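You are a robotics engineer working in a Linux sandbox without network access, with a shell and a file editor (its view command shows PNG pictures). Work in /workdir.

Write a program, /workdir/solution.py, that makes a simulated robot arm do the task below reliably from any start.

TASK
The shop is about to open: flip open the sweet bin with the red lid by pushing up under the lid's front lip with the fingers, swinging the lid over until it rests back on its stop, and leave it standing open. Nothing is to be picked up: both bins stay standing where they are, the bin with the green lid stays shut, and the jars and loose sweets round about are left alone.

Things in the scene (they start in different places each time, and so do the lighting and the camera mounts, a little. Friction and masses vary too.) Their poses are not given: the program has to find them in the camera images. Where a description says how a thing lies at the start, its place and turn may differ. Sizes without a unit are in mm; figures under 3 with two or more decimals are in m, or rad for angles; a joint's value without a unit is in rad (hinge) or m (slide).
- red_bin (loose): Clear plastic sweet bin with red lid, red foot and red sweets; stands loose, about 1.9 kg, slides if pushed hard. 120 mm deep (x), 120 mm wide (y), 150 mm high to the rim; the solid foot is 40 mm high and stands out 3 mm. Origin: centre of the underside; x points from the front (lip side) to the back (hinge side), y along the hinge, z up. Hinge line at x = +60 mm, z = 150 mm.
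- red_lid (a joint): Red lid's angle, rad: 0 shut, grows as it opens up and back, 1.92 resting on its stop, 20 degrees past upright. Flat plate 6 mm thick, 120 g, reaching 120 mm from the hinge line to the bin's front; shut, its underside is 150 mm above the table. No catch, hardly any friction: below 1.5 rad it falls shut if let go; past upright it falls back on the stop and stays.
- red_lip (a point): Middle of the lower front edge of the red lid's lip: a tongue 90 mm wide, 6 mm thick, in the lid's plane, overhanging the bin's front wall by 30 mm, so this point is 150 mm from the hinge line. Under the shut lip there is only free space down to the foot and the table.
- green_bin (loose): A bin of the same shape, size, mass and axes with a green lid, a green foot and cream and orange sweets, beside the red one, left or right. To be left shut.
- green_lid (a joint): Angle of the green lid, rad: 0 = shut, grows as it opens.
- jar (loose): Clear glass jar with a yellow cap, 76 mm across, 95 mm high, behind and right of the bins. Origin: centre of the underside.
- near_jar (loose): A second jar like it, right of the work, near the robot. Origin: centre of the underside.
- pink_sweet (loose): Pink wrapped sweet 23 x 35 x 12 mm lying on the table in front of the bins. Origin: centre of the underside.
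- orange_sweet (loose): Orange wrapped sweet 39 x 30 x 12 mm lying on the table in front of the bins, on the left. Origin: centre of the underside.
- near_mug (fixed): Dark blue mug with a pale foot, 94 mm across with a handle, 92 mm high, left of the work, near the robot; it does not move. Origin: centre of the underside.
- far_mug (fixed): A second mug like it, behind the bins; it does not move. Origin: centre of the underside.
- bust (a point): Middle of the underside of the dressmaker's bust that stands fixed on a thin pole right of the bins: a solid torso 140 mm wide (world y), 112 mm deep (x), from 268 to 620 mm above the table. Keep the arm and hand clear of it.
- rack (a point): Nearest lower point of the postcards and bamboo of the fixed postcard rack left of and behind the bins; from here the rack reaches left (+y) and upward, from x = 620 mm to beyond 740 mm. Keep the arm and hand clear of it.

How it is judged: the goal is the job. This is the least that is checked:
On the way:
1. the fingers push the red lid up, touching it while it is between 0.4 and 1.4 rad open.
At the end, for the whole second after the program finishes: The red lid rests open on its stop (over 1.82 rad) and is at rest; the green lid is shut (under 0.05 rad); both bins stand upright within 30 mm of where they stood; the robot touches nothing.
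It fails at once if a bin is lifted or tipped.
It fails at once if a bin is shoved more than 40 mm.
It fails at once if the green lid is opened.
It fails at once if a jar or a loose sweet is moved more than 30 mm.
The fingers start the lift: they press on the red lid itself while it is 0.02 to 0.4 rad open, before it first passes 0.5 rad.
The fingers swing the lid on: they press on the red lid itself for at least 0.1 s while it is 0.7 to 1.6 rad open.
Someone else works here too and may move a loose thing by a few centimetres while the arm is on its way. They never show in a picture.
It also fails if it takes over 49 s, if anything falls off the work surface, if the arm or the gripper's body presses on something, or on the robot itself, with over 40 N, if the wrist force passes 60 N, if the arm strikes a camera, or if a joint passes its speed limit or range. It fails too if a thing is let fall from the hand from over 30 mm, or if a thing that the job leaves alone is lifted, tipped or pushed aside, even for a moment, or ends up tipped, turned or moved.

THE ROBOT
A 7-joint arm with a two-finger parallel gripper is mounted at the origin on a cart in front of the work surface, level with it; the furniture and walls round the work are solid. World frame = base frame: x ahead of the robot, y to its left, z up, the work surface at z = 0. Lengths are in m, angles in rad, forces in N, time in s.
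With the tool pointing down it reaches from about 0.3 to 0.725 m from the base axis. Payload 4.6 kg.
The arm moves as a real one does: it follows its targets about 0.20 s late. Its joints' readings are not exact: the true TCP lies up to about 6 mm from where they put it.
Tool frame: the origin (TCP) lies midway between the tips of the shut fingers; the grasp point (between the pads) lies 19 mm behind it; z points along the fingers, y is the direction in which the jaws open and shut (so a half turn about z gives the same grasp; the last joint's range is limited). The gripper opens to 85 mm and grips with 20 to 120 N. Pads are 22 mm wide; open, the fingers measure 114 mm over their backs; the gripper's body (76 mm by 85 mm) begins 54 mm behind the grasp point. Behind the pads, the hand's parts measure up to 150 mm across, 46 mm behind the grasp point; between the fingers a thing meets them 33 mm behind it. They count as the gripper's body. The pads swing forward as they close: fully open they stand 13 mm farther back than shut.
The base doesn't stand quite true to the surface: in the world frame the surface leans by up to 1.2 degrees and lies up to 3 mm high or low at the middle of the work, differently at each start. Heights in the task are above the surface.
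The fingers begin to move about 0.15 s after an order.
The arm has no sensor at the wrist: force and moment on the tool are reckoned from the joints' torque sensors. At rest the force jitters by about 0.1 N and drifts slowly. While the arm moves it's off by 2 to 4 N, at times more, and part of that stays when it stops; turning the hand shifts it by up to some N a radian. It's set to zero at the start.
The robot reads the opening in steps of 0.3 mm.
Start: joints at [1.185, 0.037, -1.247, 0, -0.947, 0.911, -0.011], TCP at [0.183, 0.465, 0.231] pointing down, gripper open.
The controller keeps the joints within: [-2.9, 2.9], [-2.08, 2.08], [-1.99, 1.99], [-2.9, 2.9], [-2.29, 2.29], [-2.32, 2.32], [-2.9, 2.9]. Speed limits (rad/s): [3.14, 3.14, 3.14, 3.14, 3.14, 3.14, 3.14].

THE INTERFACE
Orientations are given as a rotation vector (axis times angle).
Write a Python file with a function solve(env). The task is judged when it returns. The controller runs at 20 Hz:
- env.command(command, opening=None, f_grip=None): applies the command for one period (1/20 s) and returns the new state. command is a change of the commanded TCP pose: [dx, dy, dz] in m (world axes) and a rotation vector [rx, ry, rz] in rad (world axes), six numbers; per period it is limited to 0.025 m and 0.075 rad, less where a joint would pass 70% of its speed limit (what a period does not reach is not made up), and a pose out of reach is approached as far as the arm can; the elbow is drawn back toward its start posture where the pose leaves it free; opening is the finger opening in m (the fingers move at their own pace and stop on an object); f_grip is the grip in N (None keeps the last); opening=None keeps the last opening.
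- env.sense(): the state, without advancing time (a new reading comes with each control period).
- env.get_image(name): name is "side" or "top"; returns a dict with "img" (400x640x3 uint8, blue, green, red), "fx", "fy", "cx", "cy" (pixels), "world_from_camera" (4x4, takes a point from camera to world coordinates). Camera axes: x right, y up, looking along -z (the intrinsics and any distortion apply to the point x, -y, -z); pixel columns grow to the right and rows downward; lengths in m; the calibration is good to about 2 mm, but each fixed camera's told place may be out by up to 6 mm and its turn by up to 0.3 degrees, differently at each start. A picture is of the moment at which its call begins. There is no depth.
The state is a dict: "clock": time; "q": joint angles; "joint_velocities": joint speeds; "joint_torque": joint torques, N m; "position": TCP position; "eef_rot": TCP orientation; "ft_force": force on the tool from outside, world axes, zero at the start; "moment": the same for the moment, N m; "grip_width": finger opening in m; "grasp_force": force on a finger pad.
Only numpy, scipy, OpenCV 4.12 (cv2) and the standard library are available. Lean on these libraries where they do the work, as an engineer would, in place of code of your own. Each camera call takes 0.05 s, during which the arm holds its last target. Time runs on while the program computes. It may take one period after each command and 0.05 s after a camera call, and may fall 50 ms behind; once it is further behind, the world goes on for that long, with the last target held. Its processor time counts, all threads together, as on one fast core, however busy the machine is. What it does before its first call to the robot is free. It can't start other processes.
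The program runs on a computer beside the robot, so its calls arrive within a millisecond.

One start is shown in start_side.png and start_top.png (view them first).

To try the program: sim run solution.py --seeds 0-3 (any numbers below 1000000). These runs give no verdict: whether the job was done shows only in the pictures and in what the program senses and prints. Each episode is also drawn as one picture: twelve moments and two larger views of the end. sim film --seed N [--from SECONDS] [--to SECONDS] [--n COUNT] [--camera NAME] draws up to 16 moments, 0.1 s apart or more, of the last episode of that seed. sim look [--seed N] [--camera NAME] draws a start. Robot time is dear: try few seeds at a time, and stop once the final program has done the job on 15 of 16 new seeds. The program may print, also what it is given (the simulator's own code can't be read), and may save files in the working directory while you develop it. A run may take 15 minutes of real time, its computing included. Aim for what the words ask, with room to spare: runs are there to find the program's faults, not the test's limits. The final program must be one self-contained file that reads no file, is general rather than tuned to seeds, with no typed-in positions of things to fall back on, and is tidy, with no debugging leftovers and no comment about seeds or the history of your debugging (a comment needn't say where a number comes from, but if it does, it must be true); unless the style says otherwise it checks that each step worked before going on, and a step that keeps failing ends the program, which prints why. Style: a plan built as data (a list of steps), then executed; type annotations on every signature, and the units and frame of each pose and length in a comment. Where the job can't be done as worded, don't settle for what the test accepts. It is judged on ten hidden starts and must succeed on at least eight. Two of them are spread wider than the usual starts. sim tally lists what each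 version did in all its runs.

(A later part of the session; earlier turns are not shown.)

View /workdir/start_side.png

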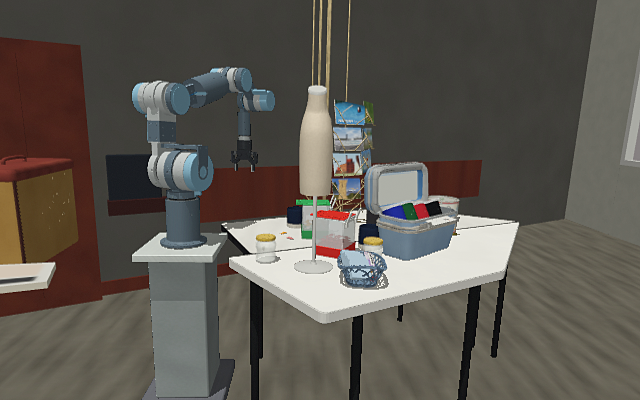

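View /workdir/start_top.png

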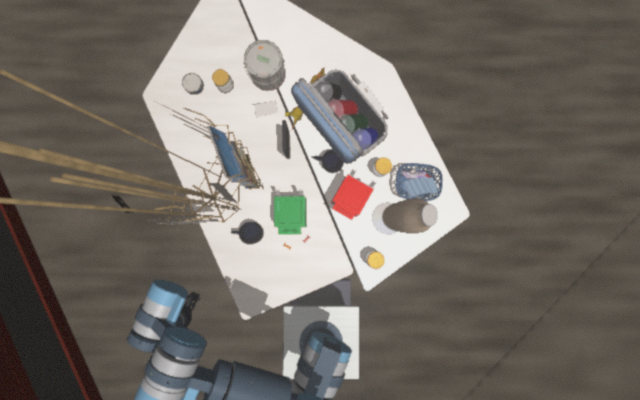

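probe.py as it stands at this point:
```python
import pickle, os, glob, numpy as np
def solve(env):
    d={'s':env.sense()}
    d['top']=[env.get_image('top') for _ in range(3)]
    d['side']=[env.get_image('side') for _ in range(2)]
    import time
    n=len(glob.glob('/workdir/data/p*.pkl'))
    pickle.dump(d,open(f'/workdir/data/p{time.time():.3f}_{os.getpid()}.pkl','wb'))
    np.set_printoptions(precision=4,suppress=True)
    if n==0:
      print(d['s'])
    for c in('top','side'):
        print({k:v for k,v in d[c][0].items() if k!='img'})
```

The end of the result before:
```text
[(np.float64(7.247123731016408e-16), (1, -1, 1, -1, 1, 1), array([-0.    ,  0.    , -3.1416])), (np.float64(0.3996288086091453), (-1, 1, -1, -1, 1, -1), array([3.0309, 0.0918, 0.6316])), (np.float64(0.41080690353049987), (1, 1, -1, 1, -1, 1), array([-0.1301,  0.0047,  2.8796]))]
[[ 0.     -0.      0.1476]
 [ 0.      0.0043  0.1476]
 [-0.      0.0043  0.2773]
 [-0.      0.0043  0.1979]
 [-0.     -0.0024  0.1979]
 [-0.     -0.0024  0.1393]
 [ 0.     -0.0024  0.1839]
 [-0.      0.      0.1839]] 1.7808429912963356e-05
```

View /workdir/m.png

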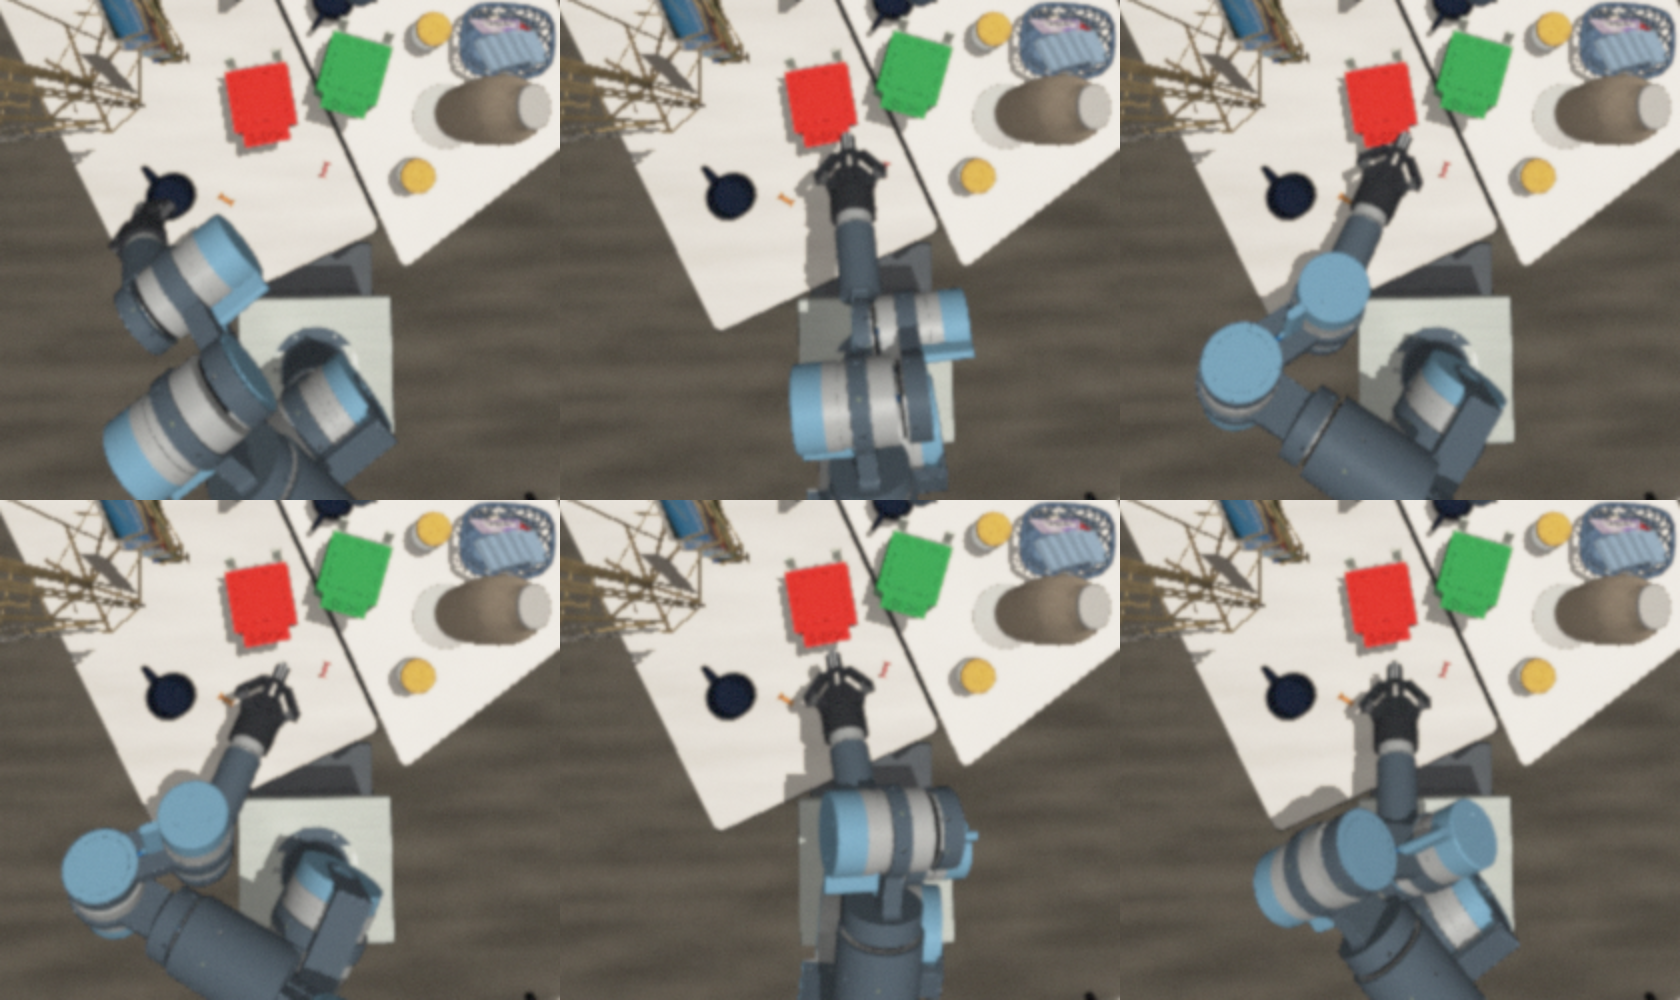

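```bash
cd /workdir; cat > probe.py <<'E'
import pickle, os, time
def solve(env):
    d={'s':env.sense(),'top':[env.get_image('top')],'side':[env.get_image('side')]}
    pickle.dump(d,open(f'/workdir/data/p{time.time():.3f}_{os.getpid()}.pkl','wb'))
E
sim run probe.py --seeds 2-17 | grep -c ran
cat > vis.py <<'E'
import pickle,glob,cv2,numpy as np
from scipy.optimize import least_squares
np.set_printoptions(precision=3,suppress=True,linewidth=150)
OUT=np.array([[0,-.045],[.03,-.045],[.03,-.06],[.15,-.06],[.15,.06],[.03,.06],[.03,.045],[0,.045]])
def back(c,px,z):
    T=c['world_from_camera'];d=np.c_[(px[:,0]-c['cx'])/c['fx'],-(px[:,1]-c['cy'])/c['fy'],-np.ones(len(px))]@T[:3,:3].T
    return (T[:3,3]+d*((z-T[2,3])/d[:,2:]))[:,:2]
def fit(c,ch):
    im=c['img'].astype(float); o=[i for i in range(3) if i!=ch]
    s=im[...,ch]-np.maximum(im[...,o[0]],im[...,o[1]])
    n,l,st,ce=cv2.connectedComponentsWithStats((s>40).astype(np.uint8))
    w=back(c,ce,.156); ok=[i for i in range(1,n) if .3<w[i,0]<.8 and abs(w[i,1])<.35]
    i=max(ok,key=lambda i:st[i,4]); lev=np.median(s[l==i])
    m=cv2.dilate((l==i).astype(np.uint8),np.ones((5,5)))
    up=cv2.resize(s*m,None,fx=4,fy=4,interpolation=cv2.INTER_LINEAR)>lev/2
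    cs=max(cv2.findContours(up.astype(np.uint8),cv2.RETR_EXTERNAL,cv2.CHAIN_APPROX_NONE)[0],key=len)[:,0]
    P=back(c,(cs+.5)/4-.5,.156)[::3]
    def f(x):
        R=np.array([[np.cos(x[2]),-np.sin(x[2])],[np.sin(x[2]),np.cos(x[2])]]);q=(P-x[:2])@R
        return np.array([cv2.pointPolygonTest((OUT*1e3).astype(np.float32),tuple(p*1e3),True) for p in q])
    r=min((least_squares(f,np.r_[P.mean(0)-.078*np.array([np.cos(a),np.sin(a)]),a],diff_step=None,x_scale=[.01,.01,.1],loss='soft_l1',jac=lambda x:np.array([(f(x+e)-f(x-e))/2e-4 for e in np.eye(3)*1e-4]).T) for a in(-.4,0,.4)),key=lambda r:r.cost)
    return r.x,r.fun.mean(),r.fun.std(),lev
if __name__=='__main__':
  for f in sorted(glob.glob('data/p*')):
    c=pickle.load(open(f,'rb'))['top'][0]
    for ch in(2,1):
        x,m,s,lev=fit(c,ch);print(x[:2],'r %.3f az %4.0f yaw %4.0f m %.1f s %.1f lev %d'%(np.hypot(*x[:2]),np.degrees(np.arctan2(x[1],x[0])),np.degrees(x[2]),m,s,lev),end=' | ')
    print()
E
python3 vis.py
```

```text
16
[0.476 0.092] r 0.485 az   11 yaw    8 m 0.6 s 1.0 lev 169 | [ 0.531 -0.048] r 0.533 az   -5 yaw  -17 m 0.9 s 0.9 lev 81 | 
[ 0.561 -0.093] r 0.569 az   -9 yaw  -18 m 0.3 s 1.5 lev 164 | [0.519 0.161] r 0.544 az   17 yaw   -6 m 0.6 s 0.9 lev 76 | 
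[0.419 0.173] r 0.453 az   23 yaw   10 m 1.0 s 0.8 lev 151 | [ 0.468 -0.077] r 0.474 az   -9 yaw  -25 m 0.8 s 1.0 lev 80 | 
[ 0.478 -0.024] r 0.479 az   -3 yaw  -27 m 0.9 s 0.9 lev 157 | [0.444 0.145] r 0.467 az   18 yaw  -19 m 0.7 s 0.9 lev 75 | 
[0.396 0.171] r 0.431 az   23 yaw   -9 m 0.2 s 2.0 lev 151 | [0.471 0.028] r 0.472 az    3 yaw  -15 m 1.2 s 0.9 lev 87 | 
[ 0.531 -0.076] r 0.536 az   -8 yaw  -13 m 0.6 s 1.3 lev 153 | [0.476 0.161] r 0.502 az   19 yaw  -29 m 1.1 s 0.9 lev 92 | 
[0.447 0.128] r 0.465 az   16 yaw   -1 m -0.0 s 1.3 lev 125 | [0.457 0.013] r 0.458 az    2 yaw  -22 m 1.0 s 0.6 lev 75 | 
[0.447 0.011] r 0.447 az    1 yaw  -11 m 1.1 s 0.8 lev 144 | [0.556 0.132] r 0.572 az   13 yaw   -2 m 0.4 s 1.2 lev 97 | 
[0.429 0.151] r 0.455 az   19 yaw  -23 m 0.5 s 0.9 lev 144 | [ 0.426 -0.045] r 0.429 az   -6 yaw  -19 m 0.7 s 0.8 lev 82 | 
[0.432 0.057] r 0.435 az    8 yaw    4 m 1.3 s 0.7 lev 156 | [ 0.478 -0.094] r 0.487 az  -11 yaw   -2 m -0.1 s 1.3 lev 92 | 
[ 0.465 -0.054] r 0.468 az   -7 yaw  -10 m 0.8 s 1.0 lev 131 | [0.519 0.088] r 0.526 az   10 yaw   20 m 0.9 s 1.2 lev 60 | 
[0.43 0.17] r 0.463 az   22 yaw    7 m 0.9 s 1.3 lev 154 | [ 0.509 -0.015] r 0.509 az   -2 yaw   -2 m 0.7 s 0.9 lev 82 | 
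[ 0.455 -0.077] r 0.462 az  -10 yaw   -7 m 0.5 s 1.5 lev 150 | [0.403 0.233] r 0.466 az   30 yaw    5 m 1.3 s 0.7 lev 75 | 
[0.413 0.111] r 0.428 az   15 yaw  -11 m 0.4 s 0.9 lev 134 | [ 0.544 -0.05 ] r 0.546 az   -5 yaw  -14 m 0.5 s 0.8 lev 65 | 
[0.489 0.112] r 0.501 az   13 yaw    5 m 0.5 s 1.4 lev 168 | [ 0.477 -0.062] r 0.481 az   -7 yaw  -14 m 0.7 s 1.0 lev 84 | 
[ 0.511 -0.013] r 0.511 az   -1 yaw  -17 m 0.7 s 0.9 lev 119 | [0.493 0.125] r 0.508 az   14 yaw  -10 m 0.5 s 1.1 lev 80 | 
[0.424 0.143] r 0.447 az   19 yaw   -0 m 0.7 s 0.8 lev 164 | [ 0.473 -0.041] r 0.474 az   -5 yaw    1 m 0.7 s 0.9 lev 84 | 
[ 0.458 -0.084] r 0.466 az  -10 yaw   -7 m 0.2 s 1.2 lev 136 | [0.454 0.142] r 0.476 az   17 yaw    1 m 0.4 s 0.7 lev 73 |
```

```bash
cd /workdir; cat > rect.py <<'E'
import pickle,glob,cv2,numpy as np
def proj(c,P):
    T=c['world_from_camera'];q=(P-T[:3,3])@T[:3,:3]
    return np.stack([c['cx']+c['fx']*q[...,0]/-q[...,2],c['cy']-c['fy']*q[...,1]/-q[...,2]],-1)
def rect(c,z,x0,x1,y0,y1,res,grid=.1):
    X,Y=np.meshgrid(np.arange(x1,x0,-res),np.arange(y1,y0,-res),indexing='ij')
    u=proj(c,np.stack([X,Y,X*0+z],-1)).astype(np.float32)
    im=cv2.remap(c['img'],u[...,0],u[...,1],cv2.INTER_CUBIC)
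    if grid:
      for g in np.arange(-1,1,grid):
        r=int(round((x1-g)/res));k=int(round((y1-g)/res))
        if 0<=r<im.shape[0]: im[r,::3]=(255,0,0)
        if 0<=k<im.shape[1]: im[::3,k]=(255,0,0)
    return im
if __name__=='__main__':
  ims=[rect(pickle.load(open(f,'rb'))['top'][0],0,.25,.75,-.55,.45,.002) for f in sorted(glob.glob('data/p*'))]
  cv2.imwrite('m.png',np.vstack([np.hstack(ims[i:i+3]) for i in range(0,18,3)]))
E
python3 rect.py
```

View /workdir/m.png

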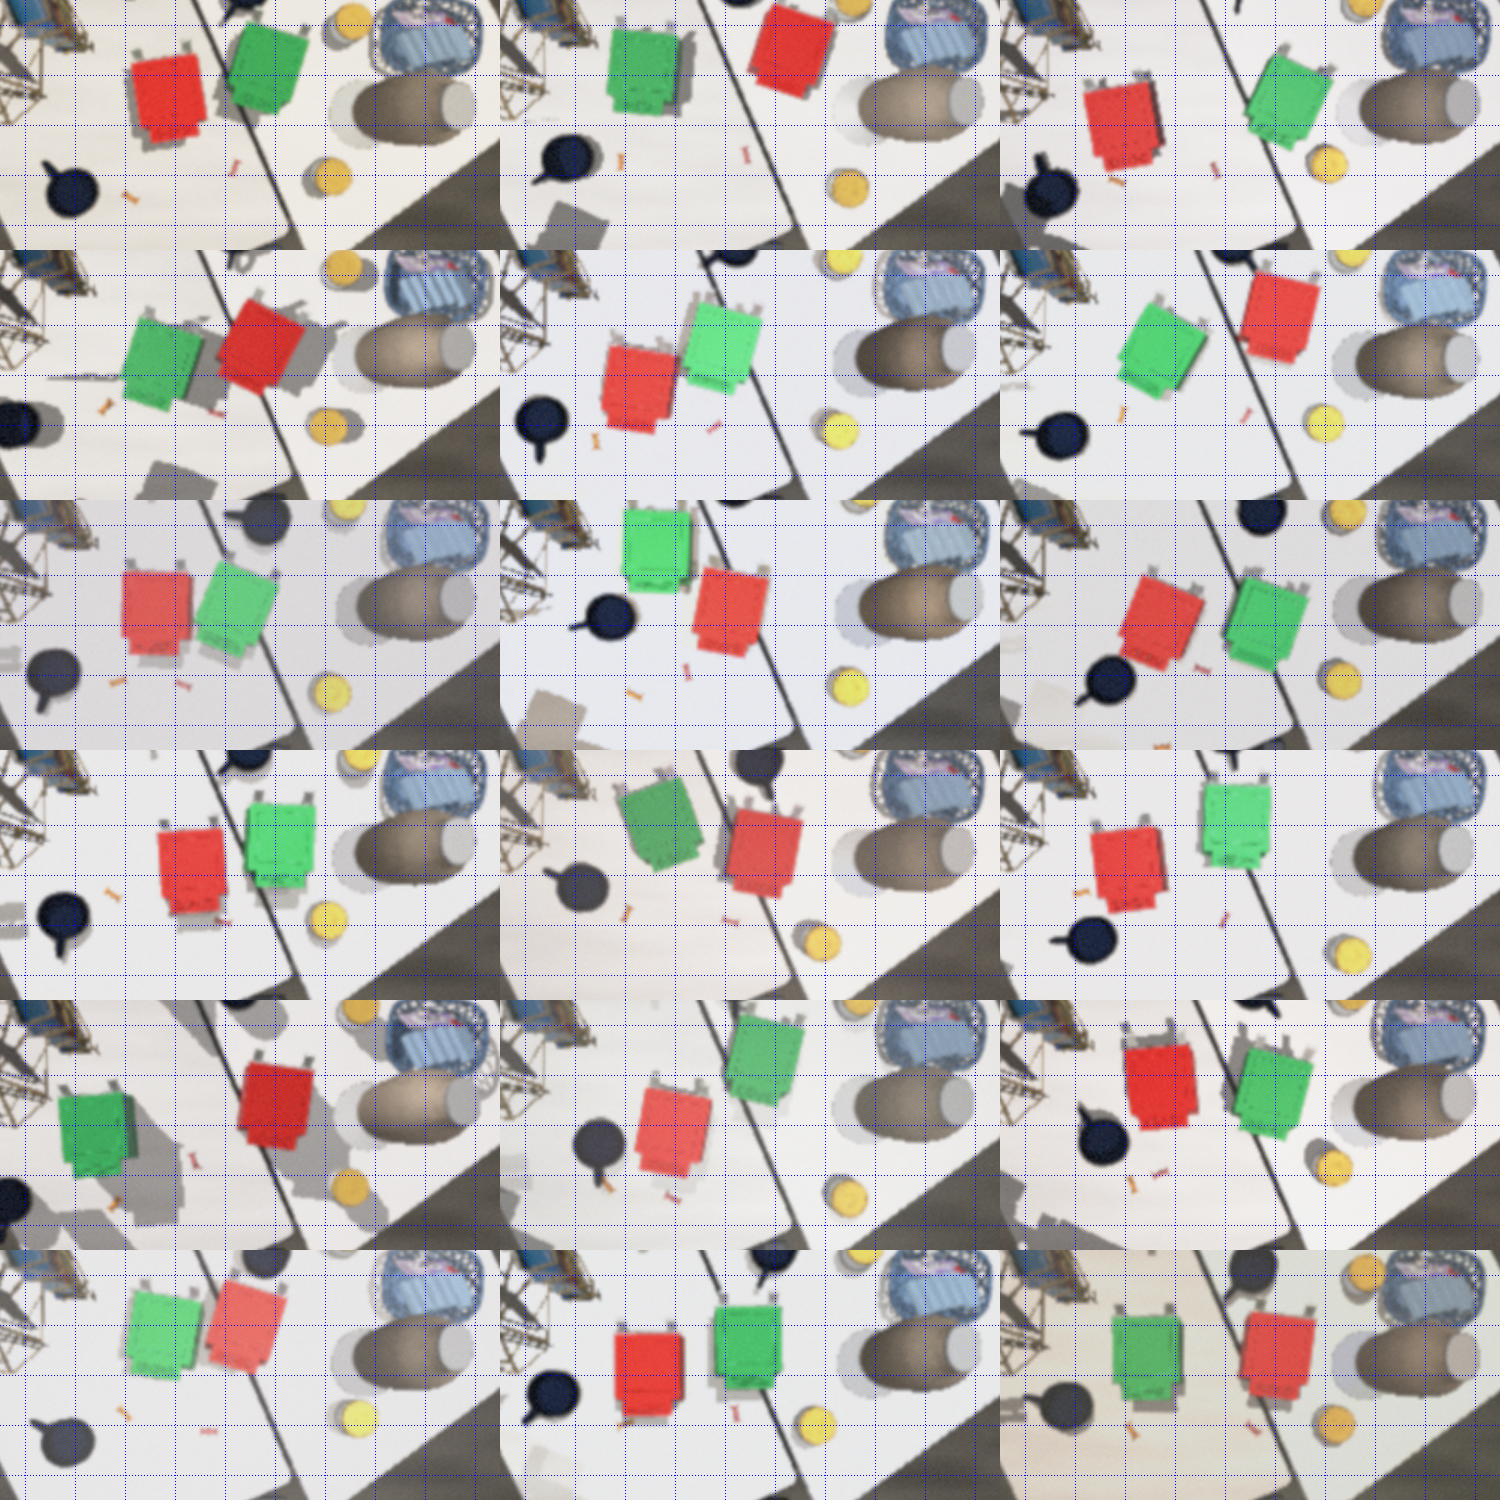

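```bash
cd /workdir; cat > emu.py <<'E'
import numpy as np
from scipy.spatial.transform import Rotation as R
from scipy.optimize import lsq_linear
AX=np.array([[0,0,1],[0,1,0],[0,-1,0],[0,0,1],[0,-1,0],[0,1,0],[0,0,1]],float)
OFF=np.array([[0,0,.1476],[0,.0043,.1476],[0,.0043,.2773],[0,.0043,.1979],[0,-.0024,.1979],[0,-.0024,.1393],[0,-.0024,.1839],[0,0,.1839]])
LIM=np.array([2.9,2.08,1.99,2.9,2.29,2.32,2.9]);Q0=np.array([1.185,.037,-1.247,0,-.947,.911,-.011])
RZ=np.diag([-1.,-1,1])
def rod(a,t):
    K=np.array([[0,-a[2],a[1]],[a[2],0,-a[0]],[-a[1],a[0],0]]);return np.eye(3)+np.sin(t)*K+(1-np.cos(t))*K@K
def fk(q):
    r=np.eye(3);p=np.zeros(3);ps=[];zs=[]
    for j in range(7):
        p=p+r@OFF[j];ps.append(p);zs.append(r@AX[j]);r=r@rod(AX[j],q[j])
    return p+r@OFF[7],r@RZ,np.array(ps),np.array(zs)
def step(q,P,M,g=0.05):
    q=q.copy()
    for it in range(3):
        p,m,ps,zs=fk(q);J=np.r_[np.cross(zs,p-ps).T,zs.T*.3]
        e=np.r_[P-p,.3*R.from_matrix(M@m.T).as_rotvec()]
        w=.003;A=np.r_[J,w*np.eye(7)];b=np.r_[e,w*(g if it==0 else 0)*(Q0-q)]
        d=np.linalg.lstsq(A,b,rcond=None)[0]
        if np.any(abs(q+d)>LIM): d=lsq_linear(A,b,(-LIM-q-1e-9,LIM-q+1e-9),method='bvls').x
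        q=q+d
    return q
class Env:
    def __init__(s): s.q=Q0.copy();s.t=0;s.log=[];s.cam=None;s.w=.085
    def sense(s):
        p,m,_,_=fk(s.q);return dict(clock=s.t,q=s.q.copy(),position=p,eef_rot=R.from_matrix(m).as_rotvec(),ft_force=np.zeros(3),grip_width=s.w,joint_velocities=np.zeros(7))
    def get_image(s,n): return None
    def command(s,c,opening=None,f_grip=None):
        if opening is not None:s.w=opening
        p,m,_,_=fk(s.q);c=np.array(c);q=step(s.q,p+c[:3],R.from_rotvec(c[3:]).as_matrix()@m)
        d=q-s.q;k=abs(d).max()/(.7*3.14/20);s.q=s.q+d/max(1,k);s.t+=.05;s.log.append((s.q.copy(),k));return s.sense()
if __name__=='__main__':
    exec(open('probe2.py').read().replace("pickle.dump","(lambda *a:0)").replace("kin.pkl","junk.pkl"));solve(Env())
E
python3 emu.py; rm -f data/junk.pkl
```

```text
[-0. -0. -0.] [ 0. -0. -0.] [ 0.65 -0.42 -1.54  0.   -1.04  0.64 -0.01] [0. 0. 0.]
[-0.  0.  0.] [-0.  0. -0.] [ 0.09 -0.8  -1.99 -0.   -1.57 -0.49  0.01] [0. 0. 0.]
[0. 0. 0.] [-0.  0. -0.] [ 1.03 -0.36 -1.99 -0.96 -1.74 -0.29  1.56] [0. 0. 0.]
[0.0017 0.002  0.0016] [-0.002  0.011 -0.009] [ 1.13 -0.14 -1.99 -0.97 -2.29 -0.87  1.79] [0. 0. 0.]
[0.0154 0.0135 0.0157] [-0.064  0.091 -0.063] [-0.09 -0.67 -1.99  0.23 -2.06 -1.07 -0.35] [0. 0. 0.]
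[0.0248 0.0119 0.0253] [-0.037  0.161 -0.047] [ 0.57 -0.56 -1.99 -0.45 -2.29 -1.25  0.62] [0. 0. 0.]
```

```bash
cd /workdir; cat > solution.py <<'E'
"""Flip open the sweet bin with the red lid.

The shut fingers go under the lid's lip from the front, carry it round the hinge past
upright, and withdraw. The lid is found in the top camera. The fingertips are sighted in
the same camera, so the errors of the camera's mount and of the arm's readings cancel.

Lengths are in m, angles in rad, times in s and forces in N throughout. Frames:
  world  the robot's base: x ahead, y left, z up, the work surface at z = 0.
  bin    origin on the surface below the middle of the shut lip's front edge,
         x toward the hinge, y along the hinge, z up.
"""
from __future__ import annotations

from dataclasses import dataclass, field
from typing import Any, Callable

import cv2
import numpy as np
from scipy.ndimage import map_coordinates
from scipy.optimize import least_squares
from scipy.spatial.transform import Rotation, Slerp

Array = np.ndarray
Picture = dict[str, Any]

# The lid (m, bin frame).
RIM_Z = 0.150                 # height of the hinge and of the shut lid's underside
LID_THICKNESS = 0.006
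LID_TOP_Z = RIM_Z + LID_THICKNESS
LID_LENGTH = 0.150            # from the lip's edge to the hinge
LID_OUTLINE = np.array([[0.0, -0.045], [0.03, -0.045], [0.03, -0.06], [0.15, -0.06],
                        [0.15, 0.06], [0.03, 0.06], [0.03, 0.045], [0.0, 0.045]])
RED, GREEN = 2, 1             # colour channels

# The robot.
PERIOD = 0.05                 # s
LAG_PERIODS = 4               # the arm follows its target this many periods late
SHOULDER = np.array([0.0, 0.0, 0.295])   # m, world
WRIST_TO_TCP = 0.368          # m, from the last bending joint along the tool
WRIST_MIN_REACH = 0.29        # m from the shoulder; much nearer, the arm can't fold
PAD_HALF_WIDTH = 0.011        # m, from the TCP to the fingertips' upper edge
TIP_HALF_SPAN = 0.011         # m, half the width across the two shut fingertips
HAND_HALF_SPAN = 0.075        # m, half the width across the knuckles

# The motion.
HOOK_DEPTH = 0.017            # m (bin x), the most the fingertips go under the lip
HOOK_ON_PAD = 0.030           # m from the tips along the pads, the most the lip may land
LIP_GAP = 0.011               # m between the lip's edge and the pads on the way in
SAFE_Z = 0.205                # m (world), fingertip height that clears both shut lids
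SIDE_SHIFT = 0.025            # m (bin y), the most the fingers leave the lip's middle
LIFT_ANGLE = 0.7              # rad, lid angle at which the lift is checked
RELEASE_ANGLE = 1.80          # rad, lid angle from which it settles on its stop
FORCE_LIMIT = 14.0            # N, change of force within a move that stops it
TRACKING_LIMIT = 0.015        # m, distance from the path that stops a move
MAX_TRIES = 4
LAST_TRY_START = 30.0         # s, a later try could not finish in time


class StepFailed(Exception):
    """A step did not have its effect; the message says what was found instead."""


# ---------------------------------------------------------------- geometry

@dataclass(frozen=True)
class BinPose:
    origin: Array             # (x, y) of the bin frame, m, world
    yaw: float                # rad, from world x to bin x

    def to_world(self, points: Array) -> Array:
        """Points (..., 3) in m, from the bin frame to the world."""
        return points @ self._turn().T + np.append(self.origin, 0.0)

    def from_world(self, points: Array) -> Array:
        """Points (..., 3) in m, from the world to the bin frame."""
        return (points - np.append(self.origin, 0.0)) @ self._turn()

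    def _turn(self) -> Array:
        return Rotation.from_euler("z", self.yaw).as_matrix()


@dataclass(frozen=True)
class HandPose:
    """The shut hand with its jaws' direction level."""
    tip: Array                # middle of the fingertips' upper edge, m, world
    yaw: float                # rad, heading of the fingers about world z
    pitch: float              # rad, slope of the fingers below level

    def rotation(self) -> Rotation:
        """World from tool."""
        return Rotation.from_euler("ZYX", [self.yaw, self.pitch - np.pi / 2, np.pi])

    def tcp(self) -> Array:
        """TCP position, m, world."""
        return self.tip - self.rotation().apply([PAD_HALF_WIDTH, 0.0, 0.0])


def reachable_pitch(tip: Array, yaw: float, wanted: float) -> float:
    """Least pitch from `wanted` up that the arm can fold to with the tips at `tip` (m, world)."""
    pitches = np.arange(wanted, np.pi / 2, 0.005)
    fingers = np.column_stack([np.cos(pitches) * np.cos(yaw), np.cos(pitches) * np.sin(yaw),
                               -np.sin(pitches)])
    reach = np.linalg.norm(tip - WRIST_TO_TCP * fingers - SHOULDER, axis=1)
    too_near = np.flatnonzero(reach[:-1] < WRIST_MIN_REACH)
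    return float(pitches[too_near[-1] + 1]) if too_near.size else wanted


def lip_edge(angle: float) -> Array:
    """Middle of the lip's lower front edge (m, bin frame) at a lid angle (rad)."""
    return np.array([LID_LENGTH * (1 - np.cos(angle)), 0.0, RIM_Z + LID_LENGTH * np.sin(angle)])


def downhill(slope: float) -> Array:
    """Unit vector (bin frame) toward the back of the bin, `slope` rad below level."""
    return np.array([np.cos(slope), 0.0, -np.sin(slope)])


# ---------------------------------------------------------------- vision

def project(picture: Picture, points: Array) -> Array:
    """Pixels (..., 2) as (column, row) of points (..., 3) in m, world."""
    pose = np.asarray(picture["world_from_camera"])
    x, y, z = np.moveaxis((points - pose[:3, 3]) @ pose[:3, :3], -1, 0)
    return np.stack([picture["cx"] - picture["fx"] * x / z,
                     picture["cy"] + picture["fy"] * y / z], axis=-1)


def back_project(picture: Picture, pixels: Array, height: float) -> Array:
    """Points (n, 3) in m, world, where the rays of pixels (n, 2) meet z = height (m)."""
    pose = np.asarray(picture["world_from_camera"])
    rays = np.column_stack([(pixels[:, 0] - picture["cx"]) / picture["fx"],
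                            (picture["cy"] - pixels[:, 1]) / picture["fy"],
                            -np.ones(len(pixels))]) @ pose[:3, :3].T
    return pose[:3, 3] + rays * (height - pose[2, 3]) / rays[:, 2:]


def colour_excess(picture: Picture, channel: int) -> Array:
    """By how many grey levels one channel exceeds both others, per pixel."""
    image = picture["img"].astype(np.float32)
    return image[..., channel] - np.delete(image, channel, axis=2).max(axis=2)


def redness(picture: Picture, points: Array) -> Array:
    """Red's excess as a share of the brightness (so shade matters little) at points (m, world)."""
    share = colour_excess(picture, RED) / (picture["img"].sum(axis=2, dtype=np.float32) + 10.0)
    columns, rows = np.moveaxis(project(picture, points), -1, 0)
    return map_coordinates(share, [rows, columns], order=1)


def level_grid(xs: Array, ys: Array, height: float) -> Array:
    """Points (len(xs), len(ys), 3) in m on the plane z = height, in the frame of xs and ys."""
    x, y = np.meshgrid(xs, ys, indexing="ij")
    return np.stack([x, y, np.full_like(x, height)], axis=-1)


def blob_outline(top: Picture, channel: int) -> Array:
    """Outline (n, 3) of the largest patch of a colour within reach; m, world, at lid height."""
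    excess = colour_excess(top, channel)
    _, labels, stats, centres = cv2.connectedComponentsWithStats((excess > 35).astype(np.uint8))
    x, y, _ = back_project(top, centres, LID_TOP_Z).T
    within_reach = (x > 0.25) & (np.hypot(x, y) < 0.8) & (np.abs(y) < x)
    areas = np.where(within_reach, stats[:, cv2.CC_STAT_AREA], 0)
    areas[0] = 0
    if areas.max() < 300:
        raise StepFailed(f"no {'red' if channel == RED else 'green'} lid in the top picture")
    label = int(areas.argmax())
    blob = labels == label
    left, upper, width, height = stats[label, :4]
    corner = np.maximum([left - 3, upper - 3], 0)
    crop = np.s_[corner[1]:upper + height + 3, corner[0]:left + width + 3]
    near_blob = cv2.dilate(blob[crop].astype(np.uint8), np.ones((5, 5), np.uint8))
    zoom = 4
    fine = cv2.resize(excess[crop] * near_blob, None, fx=zoom, fy=zoom)
    inside = (fine > 0.45 * np.median(excess[blob])).astype(np.uint8)
    contours, _ = cv2.findContours(inside, cv2.RETR_EXTERNAL, cv2.CHAIN_APPROX_NONE)
    pixels = (max(contours, key=len)[::4, 0] + 0.5) / zoom - 0.5 + corner
    return back_project(top, pixels, LID_TOP_Z)


def outline_distance(points: Array) -> Array:
    """Distance (m) from each point (n, 3; m, bin frame) to the shut lid's outline."""
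    edges = np.roll(LID_OUTLINE, -1, axis=0) - LID_OUTLINE
    offsets = points[:, None, :2] - LID_OUTLINE
    along = np.clip((offsets * edges).sum(axis=2) / (edges ** 2).sum(axis=1), 0.0, 1.0)
    return np.linalg.norm(offsets - along[..., None] * edges, axis=2).min(axis=1)


def find_red_bin(top: Picture) -> BinPose:
    """Fit the shut lid's outline to the red patch; the pose is as the top camera sees it."""
    outline = blob_outline(top, RED)

    def misfit(pose: Array) -> Array:
        return outline_distance(BinPose(pose[:2], pose[2]).from_world(outline))

    centre, _, degrees = cv2.minAreaRect(outline[:, :2].astype(np.float32))
    yaws = np.radians(degrees) + np.pi / 2 * np.arange(-2, 2)
    guesses = [np.append(centre - LID_LENGTH / 2 * np.array([np.cos(yaw), np.sin(yaw)]), yaw)
               for yaw in yaws if np.cos(yaw) > 0.0]
    fits = [least_squares(misfit, guess, loss="cauchy", f_scale=0.002, x_scale=[1, 1, 10],
                          max_nfev=25) for guess in guesses]
    best = min(fits, key=lambda fit: fit.cost)
    if np.mean(best.fun < 0.004) < 0.7:
        raise StepFailed("the red patch does not have the shape of the shut lid")
    return BinPose(best.x[:2], float(best.x[2]))


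def find_fingertips(top: Picture, hand: HandPose) -> Array:
    """Where the top camera sees the tips, held over the red lid, less hand.tip (m, world)."""
    cell, search = 0.001, 22   # m; cells
    xs, ys = np.arange(-14, 13), np.arange(-22, 23)
    finger = np.outer(np.clip(0.5 - xs, 0, 1), np.abs(ys) * cell <= TIP_HALF_SPAN)
    template = cv2.GaussianBlur(finger.astype(np.float32), (0, 0), 3.0,
                                borderType=cv2.BORDER_REPLICATE)
    frame = BinPose(hand.tip[:2], hand.yaw)
    patch = redness(top, frame.to_world(level_grid(
        cell * np.arange(xs[0] - search, xs[-1] + search + 1),
        cell * np.arange(ys[0] - search, ys[-1] + search + 1), hand.tip[2])))
    scores = cv2.matchTemplate(-patch, template, cv2.TM_CCOEFF_NORMED)
    _, score, _, (column, row) = cv2.minMaxLoc(scores)
    shift = np.array([row - search, column - search, 0])
    if score < 0.85 or np.abs(shift).max() >= search:
        raise StepFailed(f"the fingertips do not show against the lid (match {score:.2f})")
    return frame.to_world(cell * shift) - frame.to_world(np.zeros(3))


def shut_lid_share(side: Picture, red_bin: BinPose) -> float:
    """Share of the place of the shut lid's front half that is red in the side picture."""
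    place = level_grid(np.linspace(0.01, 0.07, 13), np.linspace(-0.04, 0.04, 9), LID_TOP_Z)
    return float(np.mean(redness(side, red_bin.to_world(place)) > 0.15))


def open_lid_angle(top: Picture, red_bin: BinPose) -> float:
    """Angle (rad) of a lid past upright, from how far behind the hinge its red reaches."""
    reach = np.percentile(red_bin.from_world(blob_outline(top, RED))[:, 0], 96)
    angles = np.linspace(1.3, 2.2, 19)
    edges = np.array([lip_edge(a) + LID_THICKNESS * downhill(a - np.pi / 2) for a in angles])
    seen = back_project(top, project(top, red_bin.to_world(edges)), LID_TOP_Z)
    return float(np.interp(reach, red_bin.from_world(seen)[:, 0], angles))


# ---------------------------------------------------------------- motion

class Arm:
    """Moves the shut hand along paths and remembers the way back."""

    def __init__(self, env: Any) -> None:
        self.env = env
        self.trail: list[HandPose] = []   # poses passed since the hand was last in the clear

    def rest(self, seconds: float) -> None:
        for _ in range(round(seconds / PERIOD)):
            self.env.command(np.zeros(6), opening=0.0)

    def move(self, path: list[HandPose], speed: float, guarded: bool = True) -> None:
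        """Go through `path` at a mean `speed` (m/s) and stop; fail on a bump or off the path."""
        state = self.env.sense()
        force_before = np.array(state["ft_force"])
        knots = np.array([state["position"]] + [pose.tcp() for pose in path])
        turns = Rotation.concatenate([Rotation.from_rotvec(state["eef_rot"])]
                                     + [pose.rotation() for pose in path])
        # Turning is paced by the travel it causes at the wrist.
        legs = np.maximum(np.linalg.norm(np.diff(knots, axis=0), axis=1),
                          WRIST_TO_TCP * (turns[1:] * turns[:-1].inv()).magnitude())
        marks = np.append(0.0, np.cumsum(legs + 1e-6))
        count = max(int(marks[-1] / speed / PERIOD), 6)
        progress = marks[-1] * (1 - np.cos(np.linspace(0.0, np.pi, count + 1))) / 2
        places = np.column_stack([np.interp(progress, marks, axis) for axis in knots.T])
        rotations = Slerp(marks, turns)(np.minimum(progress, marks[-1]))
        commands = np.hstack([np.diff(places, axis=0),
                              (rotations[1:] * rotations[:-1].inv()).as_rotvec()])
        trail_before = self.trail
        for i, command in enumerate(commands, start=1):
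            state = self.env.command(command, opening=0.0)
            self.trail = trail_before + path[:np.searchsorted(marks[1:], progress[i], "right")]
            force = np.linalg.norm(state["ft_force"] - force_before)
            recent = places[max(i - 2 * LAG_PERIODS, 0):i + 1]
            astray = np.linalg.norm(recent - state["position"], axis=1).min()
            if guarded and force > FORCE_LIMIT:
                raise StepFailed(f"the hand met a force of {force:.0f} N")
            if guarded and astray > TRACKING_LIMIT:
                raise StepFailed(f"the hand is {astray * 1000:.0f} mm off its path")
        self.rest(2 * LAG_PERIODS * PERIOD)

    def arrive(self, pose: HandPose) -> None:
        """Make up what the controller left undone of the way to `pose`, or fail."""
        for _ in range(3):
            error = np.linalg.norm(self.env.sense()["position"] - pose.tcp())
            if error < 0.002:
                return
            self.move([pose], 0.08)
        raise StepFailed(f"the hand stays {error * 1000:.0f} mm short of its goal")

    def back_out(self) -> None:
        """Retrace the trail, which also lowers a half raised lid gently."""
        self.rest(2 * LAG_PERIODS * PERIOD)
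        if self.trail:
            self.move(self.trail[::-1], 0.12, guarded=False)
        self.trail = []


# ---------------------------------------------------------------- checks

@dataclass
class Job:
    """What is known of the scene. Poses are as the top camera sees them."""
    env: Any
    red_bin: BinPose = field(init=False)
    green_outline: Array = field(init=False)   # (n, 3), m, world
    tip_offset: Array | None = None            # seen less sensed fingertips, m, world
    shut_share: float = 0.0                    # shut_lid_share with the lid shut

    def survey(self) -> None:
        top = self.env.get_image("top")
        self.red_bin = find_red_bin(top)
        self.green_outline = blob_outline(top, GREEN)

    def hand_at(self, tip: Array, pitch: float) -> HandPose:
        """Pose to command for tips at `tip` (m, bin frame), at `pitch` or the least in reach."""
        place = self.red_bin.to_world(tip)
        if self.tip_offset is not None:
            place = place - self.tip_offset
        return HandPose(place, self.red_bin.yaw, reachable_pitch(place, self.red_bin.yaw, pitch))


def check_fingers_shut(job: Job) -> None:
    width = job.env.sense()["grip_width"]
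    if width > 0.004:
        raise StepFailed(f"the fingers are {width * 1000:.0f} mm apart")


def sight_fingertips(job: Job) -> None:
    check_fingers_shut(job)
    state = job.env.sense()
    tool = Rotation.from_rotvec(state["eef_rot"])
    fingers = tool.apply([0.0, 0.0, 1.0])
    hand = HandPose(state["position"] + tool.apply([PAD_HALF_WIDTH, 0.0, 0.0]),
                    float(np.arctan2(fingers[1], fingers[0])), float(np.arcsin(-fingers[2])))
    job.tip_offset = find_fingertips(job.env.get_image("top"), hand)


def check_bins_unmoved(job: Job) -> None:
    top = job.env.get_image("top")
    now = find_red_bin(top)
    shift = np.linalg.norm(now.origin - job.red_bin.origin)
    if shift > 0.004 or abs(now.yaw - job.red_bin.yaw) > 0.08:
        raise StepFailed(f"the red bin has been moved by {shift * 1000:.0f} mm")
    job.shut_share = shut_lid_share(job.env.get_image("side"), job.red_bin)


def check_lid_raised(job: Job) -> None:
    share = shut_lid_share(job.env.get_image("side"), job.red_bin)
    if share > max(0.7 * job.shut_share, 0.2):
        raise StepFailed("the lid is still down")


def check_lid_open(job: Job) -> None:
    angle = open_lid_angle(job.env.get_image("top"), job.red_bin)
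    if angle < 1.8:
        raise StepFailed("the lid is not resting on its stop")
    print(f"The red lid stands open at about {angle:.2f} rad.")


# ---------------------------------------------------------------- plan

@dataclass(frozen=True)
class Step:
    name: str
    path: list[HandPose]
    speed: float                             # m/s, mean
    check: Callable[[Job], None] | None      # beyond arriving without a bump
    ends_clear: bool                         # may the hand go anywhere level from its end?


def plan_sighting(job: Job) -> list[Step]:
    """Hold the fingertips over the red lid, where the top camera can make them out."""
    over_lid = job.hand_at(np.array([0.085, 0.0, SAFE_Z + 0.015]), np.radians(35))
    start = np.array(job.env.sense()["position"])
    path = [over_lid]
    if np.linalg.norm(start - over_lid.tip) > 0.25:
        # Come round in front of the bins, short of the rack.
        heading = (np.arctan2(start[1], start[0]) + np.arctan2(*over_lid.tip[1::-1])) / 2
        via = np.array([0.45 * np.cos(heading), 0.45 * np.sin(heading), SAFE_Z + 0.07])
        path.insert(0, HandPose(via, (heading + over_lid.yaw) / 2, np.radians(65)))
    return [Step("sight the fingertips", path, 0.18, sight_fingertips, True)]


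def shift_from_green(job: Job) -> float:
    """Place on the lip (m, bin y) at which the knuckles keep away from the green lid."""
    x, y, _ = job.red_bin.from_world(job.green_outline).T
    beside_hand = y[x < 0.03]
    if beside_hand.size == 0:
        return 0.0
    nearest = beside_hand[np.abs(beside_hand).argmin()]
    lacking = HAND_HALF_SPAN + 0.025 - abs(nearest)
    return float(-np.sign(nearest) * np.clip(lacking, 0.0, SIDE_SHIFT))


def plan_opening(job: Job) -> list[Step]:
    """Go under the lip along the fingers, then follow the lip's edge round the hinge."""
    hook_y = shift_from_green(job)
    # The swing ends on the lid's side nearer the middle of the work, away from bust and rack.
    end_y = float(np.clip(-job.red_bin.to_world(lip_edge(RELEASE_ANGLE))[1],
                          -SIDE_SHIFT, SIDE_SHIFT))
    across = np.array([0.0, 1.0, 0.0])

    # One pitch, the shallowest in reach, serves the whole way in.
    pitch = max(job.hand_at(np.array([x, hook_y, z]), np.radians(40)).pitch
                for x, z in ((0.012, 0.10), (-0.005, 0.13), (-0.025, 0.17), (-0.045, SAFE_Z)))
    on_pad = min(HOOK_ON_PAD, HOOK_DEPTH / np.cos(pitch))
    touching = lip_edge(0.0) + on_pad * downhill(pitch) + hook_y * across
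    hooked = touching - [0.0, 0.0, LIP_GAP / np.cos(pitch)]

    def on_way_in(height: float) -> HandPose:
        """Pose on the line of approach with the tips at `height` (m, bin frame)."""
        return job.hand_at(hooked - (height - hooked[2]) / np.sin(pitch) * downhill(pitch), pitch)

    def carrying(angle: float) -> HandPose:
        """Pose that holds the lid at `angle` (rad).

        The pads take the lip's edge until the lid is steeper than the fingers; from then on
        the tips push its underside. The hand levels out, which keeps the wrist back from the bust.
        """
        wanted = np.interp(angle, [0.2, 1.5], [pitch, np.radians(28)])
        overlap = np.interp(angle, [0.0, 0.25, 0.5, 1.1], [on_pad, 0.9 * on_pad, on_pad, 0.038])
        edge = lip_edge(angle) + np.interp(angle, [0.6, 1.4], [hook_y, end_y]) * across
        slope = job.hand_at(edge + overlap * downhill(max(wanted, angle)), wanted).pitch
        return job.hand_at(edge + overlap * downhill(max(slope, angle)), slope)

    lift = [carrying(angle) for angle in np.linspace(0.0, LIFT_ANGLE, 8)]
    swing = [carrying(angle) for angle in np.linspace(LIFT_ANGLE, RELEASE_ANGLE, 12)[1:]]
    away = job.hand_at(np.array([0.02, end_y, 0.29]), swing[-1].pitch)
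    return [
        Step("stand off", [on_way_in(SAFE_Z)], 0.12, check_bins_unmoved, True),
        Step("come down before the lip", [on_way_in(RIM_Z + 0.01)], 0.07, check_bins_unmoved, False),
        Step("reach under the lip", [on_way_in(hooked[2])], 0.05, check_bins_unmoved, False),
        Step("lift the lid", lift, 0.06, check_lid_raised, False),
        Step("swing the lid over", swing, 0.07, None, True),
        Step("withdraw", [away], 0.12, check_lid_open, True),
    ]


def execute(plan: list[Step], job: Job, arm: Arm) -> None:
    for step in plan:
        try:
            arm.move(step.path, step.speed)
            arm.arrive(step.path[-1])
            if step.ends_clear:
                arm.trail = [step.path[-1]]
            if step.check is not None:
                step.check(job)
        except StepFailed as failure:
            raise StepFailed(f"{step.name}: {failure}") from None


def solve(env: Any) -> None:
    job, arm = Job(env), Arm(env)
    for attempt in range(1, MAX_TRIES + 1):
        try:
            job.survey()
            if job.tip_offset is None:
                execute(plan_sighting(job), job, arm)
            execute(plan_opening(job), job, arm)
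            return
        except StepFailed as failure:
            print(f"Try {attempt} broken off - {failure}.")
            arm.back_out()
        if env.sense()["clock"] > LAST_TRY_START:
            break
    print("Giving up: the red lid could not be opened, for the reasons above.")
E
cat > reach.py <<'E'
import numpy as np,solution as S,emu,sys
from multiprocessing import Pool
def run(a):
    x,y,yaw=a;e=emu.Env();j=S.Job(e);j.red_bin=S.BinPose(np.array([x,y]),np.radians(yaw));j.green_outline=np.array([[1.,1,0]]);arm=S.Arm(e)
    try:
        for f in(S.plan_sighting,S.plan_opening):
            pl=f(j);S.execute([S.Step(s.name,s.path,s.speed,None,s.ends_clear) for s in pl],j,arm)
            if f is S.plan_sighting:ps=pl[0].path[-1].pitch
        msg='ok'
    except S.StepFailed as ex: msg=str(ex)
    q=np.array([l[0] for l in e.log]);k=max(l[1] for l in e.log)
    def bd(p): return np.linalg.norm(np.maximum(0,abs(p-[.53,-.28,.444])-[.056,.07,.176]),axis=-1).min()
    cw=ch=9
    for qq in q[::3]:
        p,m,ps_,zs=emu.fk(qq);t=np.linspace(-1,1,9)[:,None]
        cw=min(cw,bd(ps_[5]+zs[5]*(.12*t-.05))-.055,bd(ps_[4]+zs[4]*.13*t)-.065);ch=min(ch,bd(p-.08*m[:,2]+.065*t*m[:,1])-.01)
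    return f"{a} {msg} t={e.t:.1f} sight {np.degrees(ps):.0f} pitch {np.degrees(pl[0].path[0].pitch):.0f} end {np.degrees(pl[-1].path[0].pitch):.0f} k={k:.2f} qmax {np.round(abs(q).max(0),2)} bust wrist {cw:.3f} hand {ch:.3f}"
A=[(.476,.092,8),(.561,-.093,-18),(.419,.173,10),(.478,-.024,-27),(.396,.171,-9),(.447,.011,-11),(.429,.151,-23),(.432,.057,4),(.465,-.054,-10),(.455,-.077,-7),(.426,-.045,-19),(.403,.233,5),(.47,-.09,-27),(.48,-.1,5),(.39,0,0),(.39,-.06,-30),(.37,.15,-25),(.37,.15,25),(.6,-.11,10),(.6,.2,20),(.42,.22,-35),(.42,-.08,15)]
with Pool(4) as p:print('\n'.join(p.map(run,A)))
E
OMP_NUM_THREADS=1 python3 reach.py
python3 - <<'E'
import pickle,glob,time,numpy as np,solution as S
for f in sorted(glob.glob('data/p*')):
    d=pickle.load(open(f,'rb'));t=time.time();b=S.find_red_bin(d['top'][0]);t=time.time()-t
    j=S.Job(None);j.red_bin=b;j.green_outline=S.blob_outline(d['top'][0],1)
    r=S.outline_distance(b.from_world(S.blob_outline(d['top'][0],2)))
    print(b.origin.round(4),round(np.degrees(b.yaw),1),'%.3f'%t,'in %.2f'%np.mean(r<.004),'%.2f'%S.shut_lid_share(d['side'][0],b),'%.3f'%S.shift_from_green(j),S.open_lid_angle(d['top'][0],b))
E
```

```text
(0.476, 0.092, 8) ok t=14.7 sight 35 pitch 53 end 35 k=0.80 qmax [1.18 0.82 1.99 0.32 1.79 1.07 0.44] bust wrist 0.107 hand 0.199
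(0.561, -0.093, -18) ok t=16.3 sight 35 pitch 45 end 28 k=0.66 qmax [1.18 0.75 1.99 1.03 2.24 1.63 1.38] bust wrist 0.024 hand 0.042
(0.419, 0.173, 10) ok t=15.2 sight 37 pitch 57 end 38 k=2.46 qmax [1.18 0.81 1.99 1.2  2.29 1.72 1.45] bust wrist 0.211 hand 0.286
(0.478, -0.024, -27) ok t=15.7 sight 35 pitch 48 end 28 k=0.60 qmax [1.18 0.74 1.99 1.15 2.29 1.   1.72] bust wrist 0.174 hand 0.095
(0.396, 0.171, -9) withdraw: the hand stays 2 mm short of its goal t=16.8 sight 35 pitch 52 end 32 k=1.02 qmax [1.46 0.74 1.99 1.2  2.29 1.23 1.77] bust wrist 0.345 hand 0.268
(0.447, 0.011, -11) ok t=16.2 sight 38 pitch 57 end 36 k=1.45 qmax [1.18 0.82 1.99 1.26 2.29 1.59 1.61] bust wrist 0.139 hand 0.147
(0.429, 0.151, -23) ok t=15.4 sight 35 pitch 40 end 28 k=0.48 qmax [1.59 0.65 1.99 1.13 1.9  0.91 1.97] bust wrist 0.349 hand 0.229
(0.432, 0.057, 4) ok t=15.0 sight 40 pitch 60 end 40 k=0.75 qmax [1.18 0.92 1.99 0.28 1.79 1.21 0.47] bust wrist 0.153 hand 0.169
(0.465, -0.054, -10) ok t=16.3 sight 36 pitch 55 end 36 k=2.50 qmax [1.18 0.84 1.99 0.97 1.96 1.38 1.16] bust wrist 0.093 hand 0.081
(0.455, -0.077, -7) ok t=15.6 sight 37 pitch 57 end 38 k=0.70 qmax [1.18 0.86 1.99 0.37 1.85 1.11 0.51] bust wrist 0.139 hand 0.059
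(0.426, -0.045, -19) ok t=17.3 sight 40 pitch 60 end 38 k=1.55 qmax [1.18 0.83 1.99 1.34 2.29 1.63 1.7 ] bust wrist 0.144 hand 0.083
(0.403, 0.233, 5) withdraw: the hand stays 3 mm short of its goal t=16.3 sight 35 pitch 50 end 33 k=0.82 qmax [1.47 0.76 1.99 1.24 2.29 1.25 1.68] bust wrist 0.352 hand 0.348
(0.47, -0.09, -27) withdraw: the hand stays 3 mm short of its goal t=18.0 sight 35 pitch 52 end 31 k=0.63 qmax [1.18 0.78 1.99 1.16 2.29 1.33 1.52] bust wrist 0.115 hand 0.029
(0.48, -0.1, 5) ok t=15.2 sight 35 pitch 50 end 33 k=0.66 qmax [1.18 0.88 1.99 1.1  2.27 1.13 1.4 ] bust wrist 0.093 hand 0.035
(0.39, 0, 0) ok t=15.4 sight 46 pitch 66 end 44 k=0.64 qmax [1.18 1.05 1.99 0.24 1.87 1.14 0.48] bust wrist 0.162 hand 0.135
(0.39, -0.06, -30) swing the lid over: the hand stays 3 mm short of its goal t=16.9 sight 43 pitch 63 end 37 k=1.66 qmax [1.18 0.85 1.99 1.23 2.29 1.39 1.69] bust wrist 0.147 hand 0.058
(0.37, 0.15, -25) ok t=15.5 sight 35 pitch 40 end 28 k=0.50 qmax [1.75 0.67 1.99 1.12 2.12 0.91 2.11] bust wrist 0.379 hand 0.232
(0.37, 0.15, 25) swing the lid over: the hand stays 3 mm short of its goal t=14.8 sight 45 pitch 65 end 43 k=1.27 qmax [1.18 0.92 1.99 1.02 2.29 1.71 1.25] bust wrist 0.141 hand 0.293
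(0.6, -0.11, 10) ok t=15.9 sight 35 pitch 40 end 28 k=0.68 qmax [1.18 0.77 1.99 1.05 1.75 0.91 1.44] bust wrist 0.030 hand 0.013
(0.6, 0.2, 20) ok t=15.2 sight 35 pitch 40 end 28 k=0.70 qmax [1.18 0.68 1.99 0.54 1.67 0.91 0.62] bust wrist 0.112 hand 0.288
(0.42, 0.22, -35) ok t=15.7 sight 35 pitch 40 end 28 k=0.33 qmax [1.48 0.49 1.99 1.08 1.11 0.91 2.02] bust wrist 0.415 hand 0.290
(0.42, -0.08, 15) ok t=15.8 sight 36 pitch 56 end 37 k=0.99 qmax [1.25 0.91 1.99 1.21 2.29 1.3  1.67] bust wrist 0.084 hand 0.064
[0.4759 0.0917] 8.5 0.037 in 1.00 0.94 0.000 1.457473008080097
[ 0.5611 -0.0933] -17.7 0.028 in 1.00 1.00 -0.000 1.3715765075381117
[0.4189 0.1732] 9.9 0.025 in 1.00 0.99 0.000 1.4424747804361422
[ 0.4785 -0.0245] -27.2 0.024 in 1.00 0.82 -0.019 1.427581383285617
[0.3961 0.1709] -9.0 0.028 in 0.90 1.00 0.000 1.4992673004720611
[ 0.5311 -0.0762] -13.1 0.023 in 0.98 0.90 -0.000 1.4079973885332773
[0.447  0.1282] -1.4 0.027 in 0.94 0.99 0.020 1.476558849371223
[0.4472 0.0109] -10.8 0.024 in 1.00 0.98 0.000 1.4541821282479555
[0.4292 0.1514] -22.7 0.026 in 1.00 1.00 0.000 1.5020267227360773
[0.4318 0.0571] 3.7 0.028 in 1.00 1.00 0.000 1.4720092733393264
[ 0.4649 -0.0543] -10.3 0.026 in 1.00 0.82 -0.000 1.4556805243818396
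[0.4308 0.1698] 6.8 0.033 in 0.94 1.00 0.000 1.4381411257210204
[ 0.4552 -0.0774] -7.4 0.032 in 0.99 0.98 -0.000 1.426319577767203
[0.4132 0.1114] -10.7 0.026 in 1.00 1.00 0.000 1.5130037272889614
[0.4891 0.1115] 5.2 0.025 in 0.99 0.69 0.000 1.4070950235475057
[ 0.5109 -0.0128] -17.1 0.028 in 0.99 0.65 -0.025 1.4098615178276293
[0.4238 0.1429] -0.2 0.025 in 1.00 1.00 0.000 1.469972267809003
[ 0.4584 -0.0839] -7.2 0.028 in 0.98 0.74 -0.000 1.4449114554648688
```

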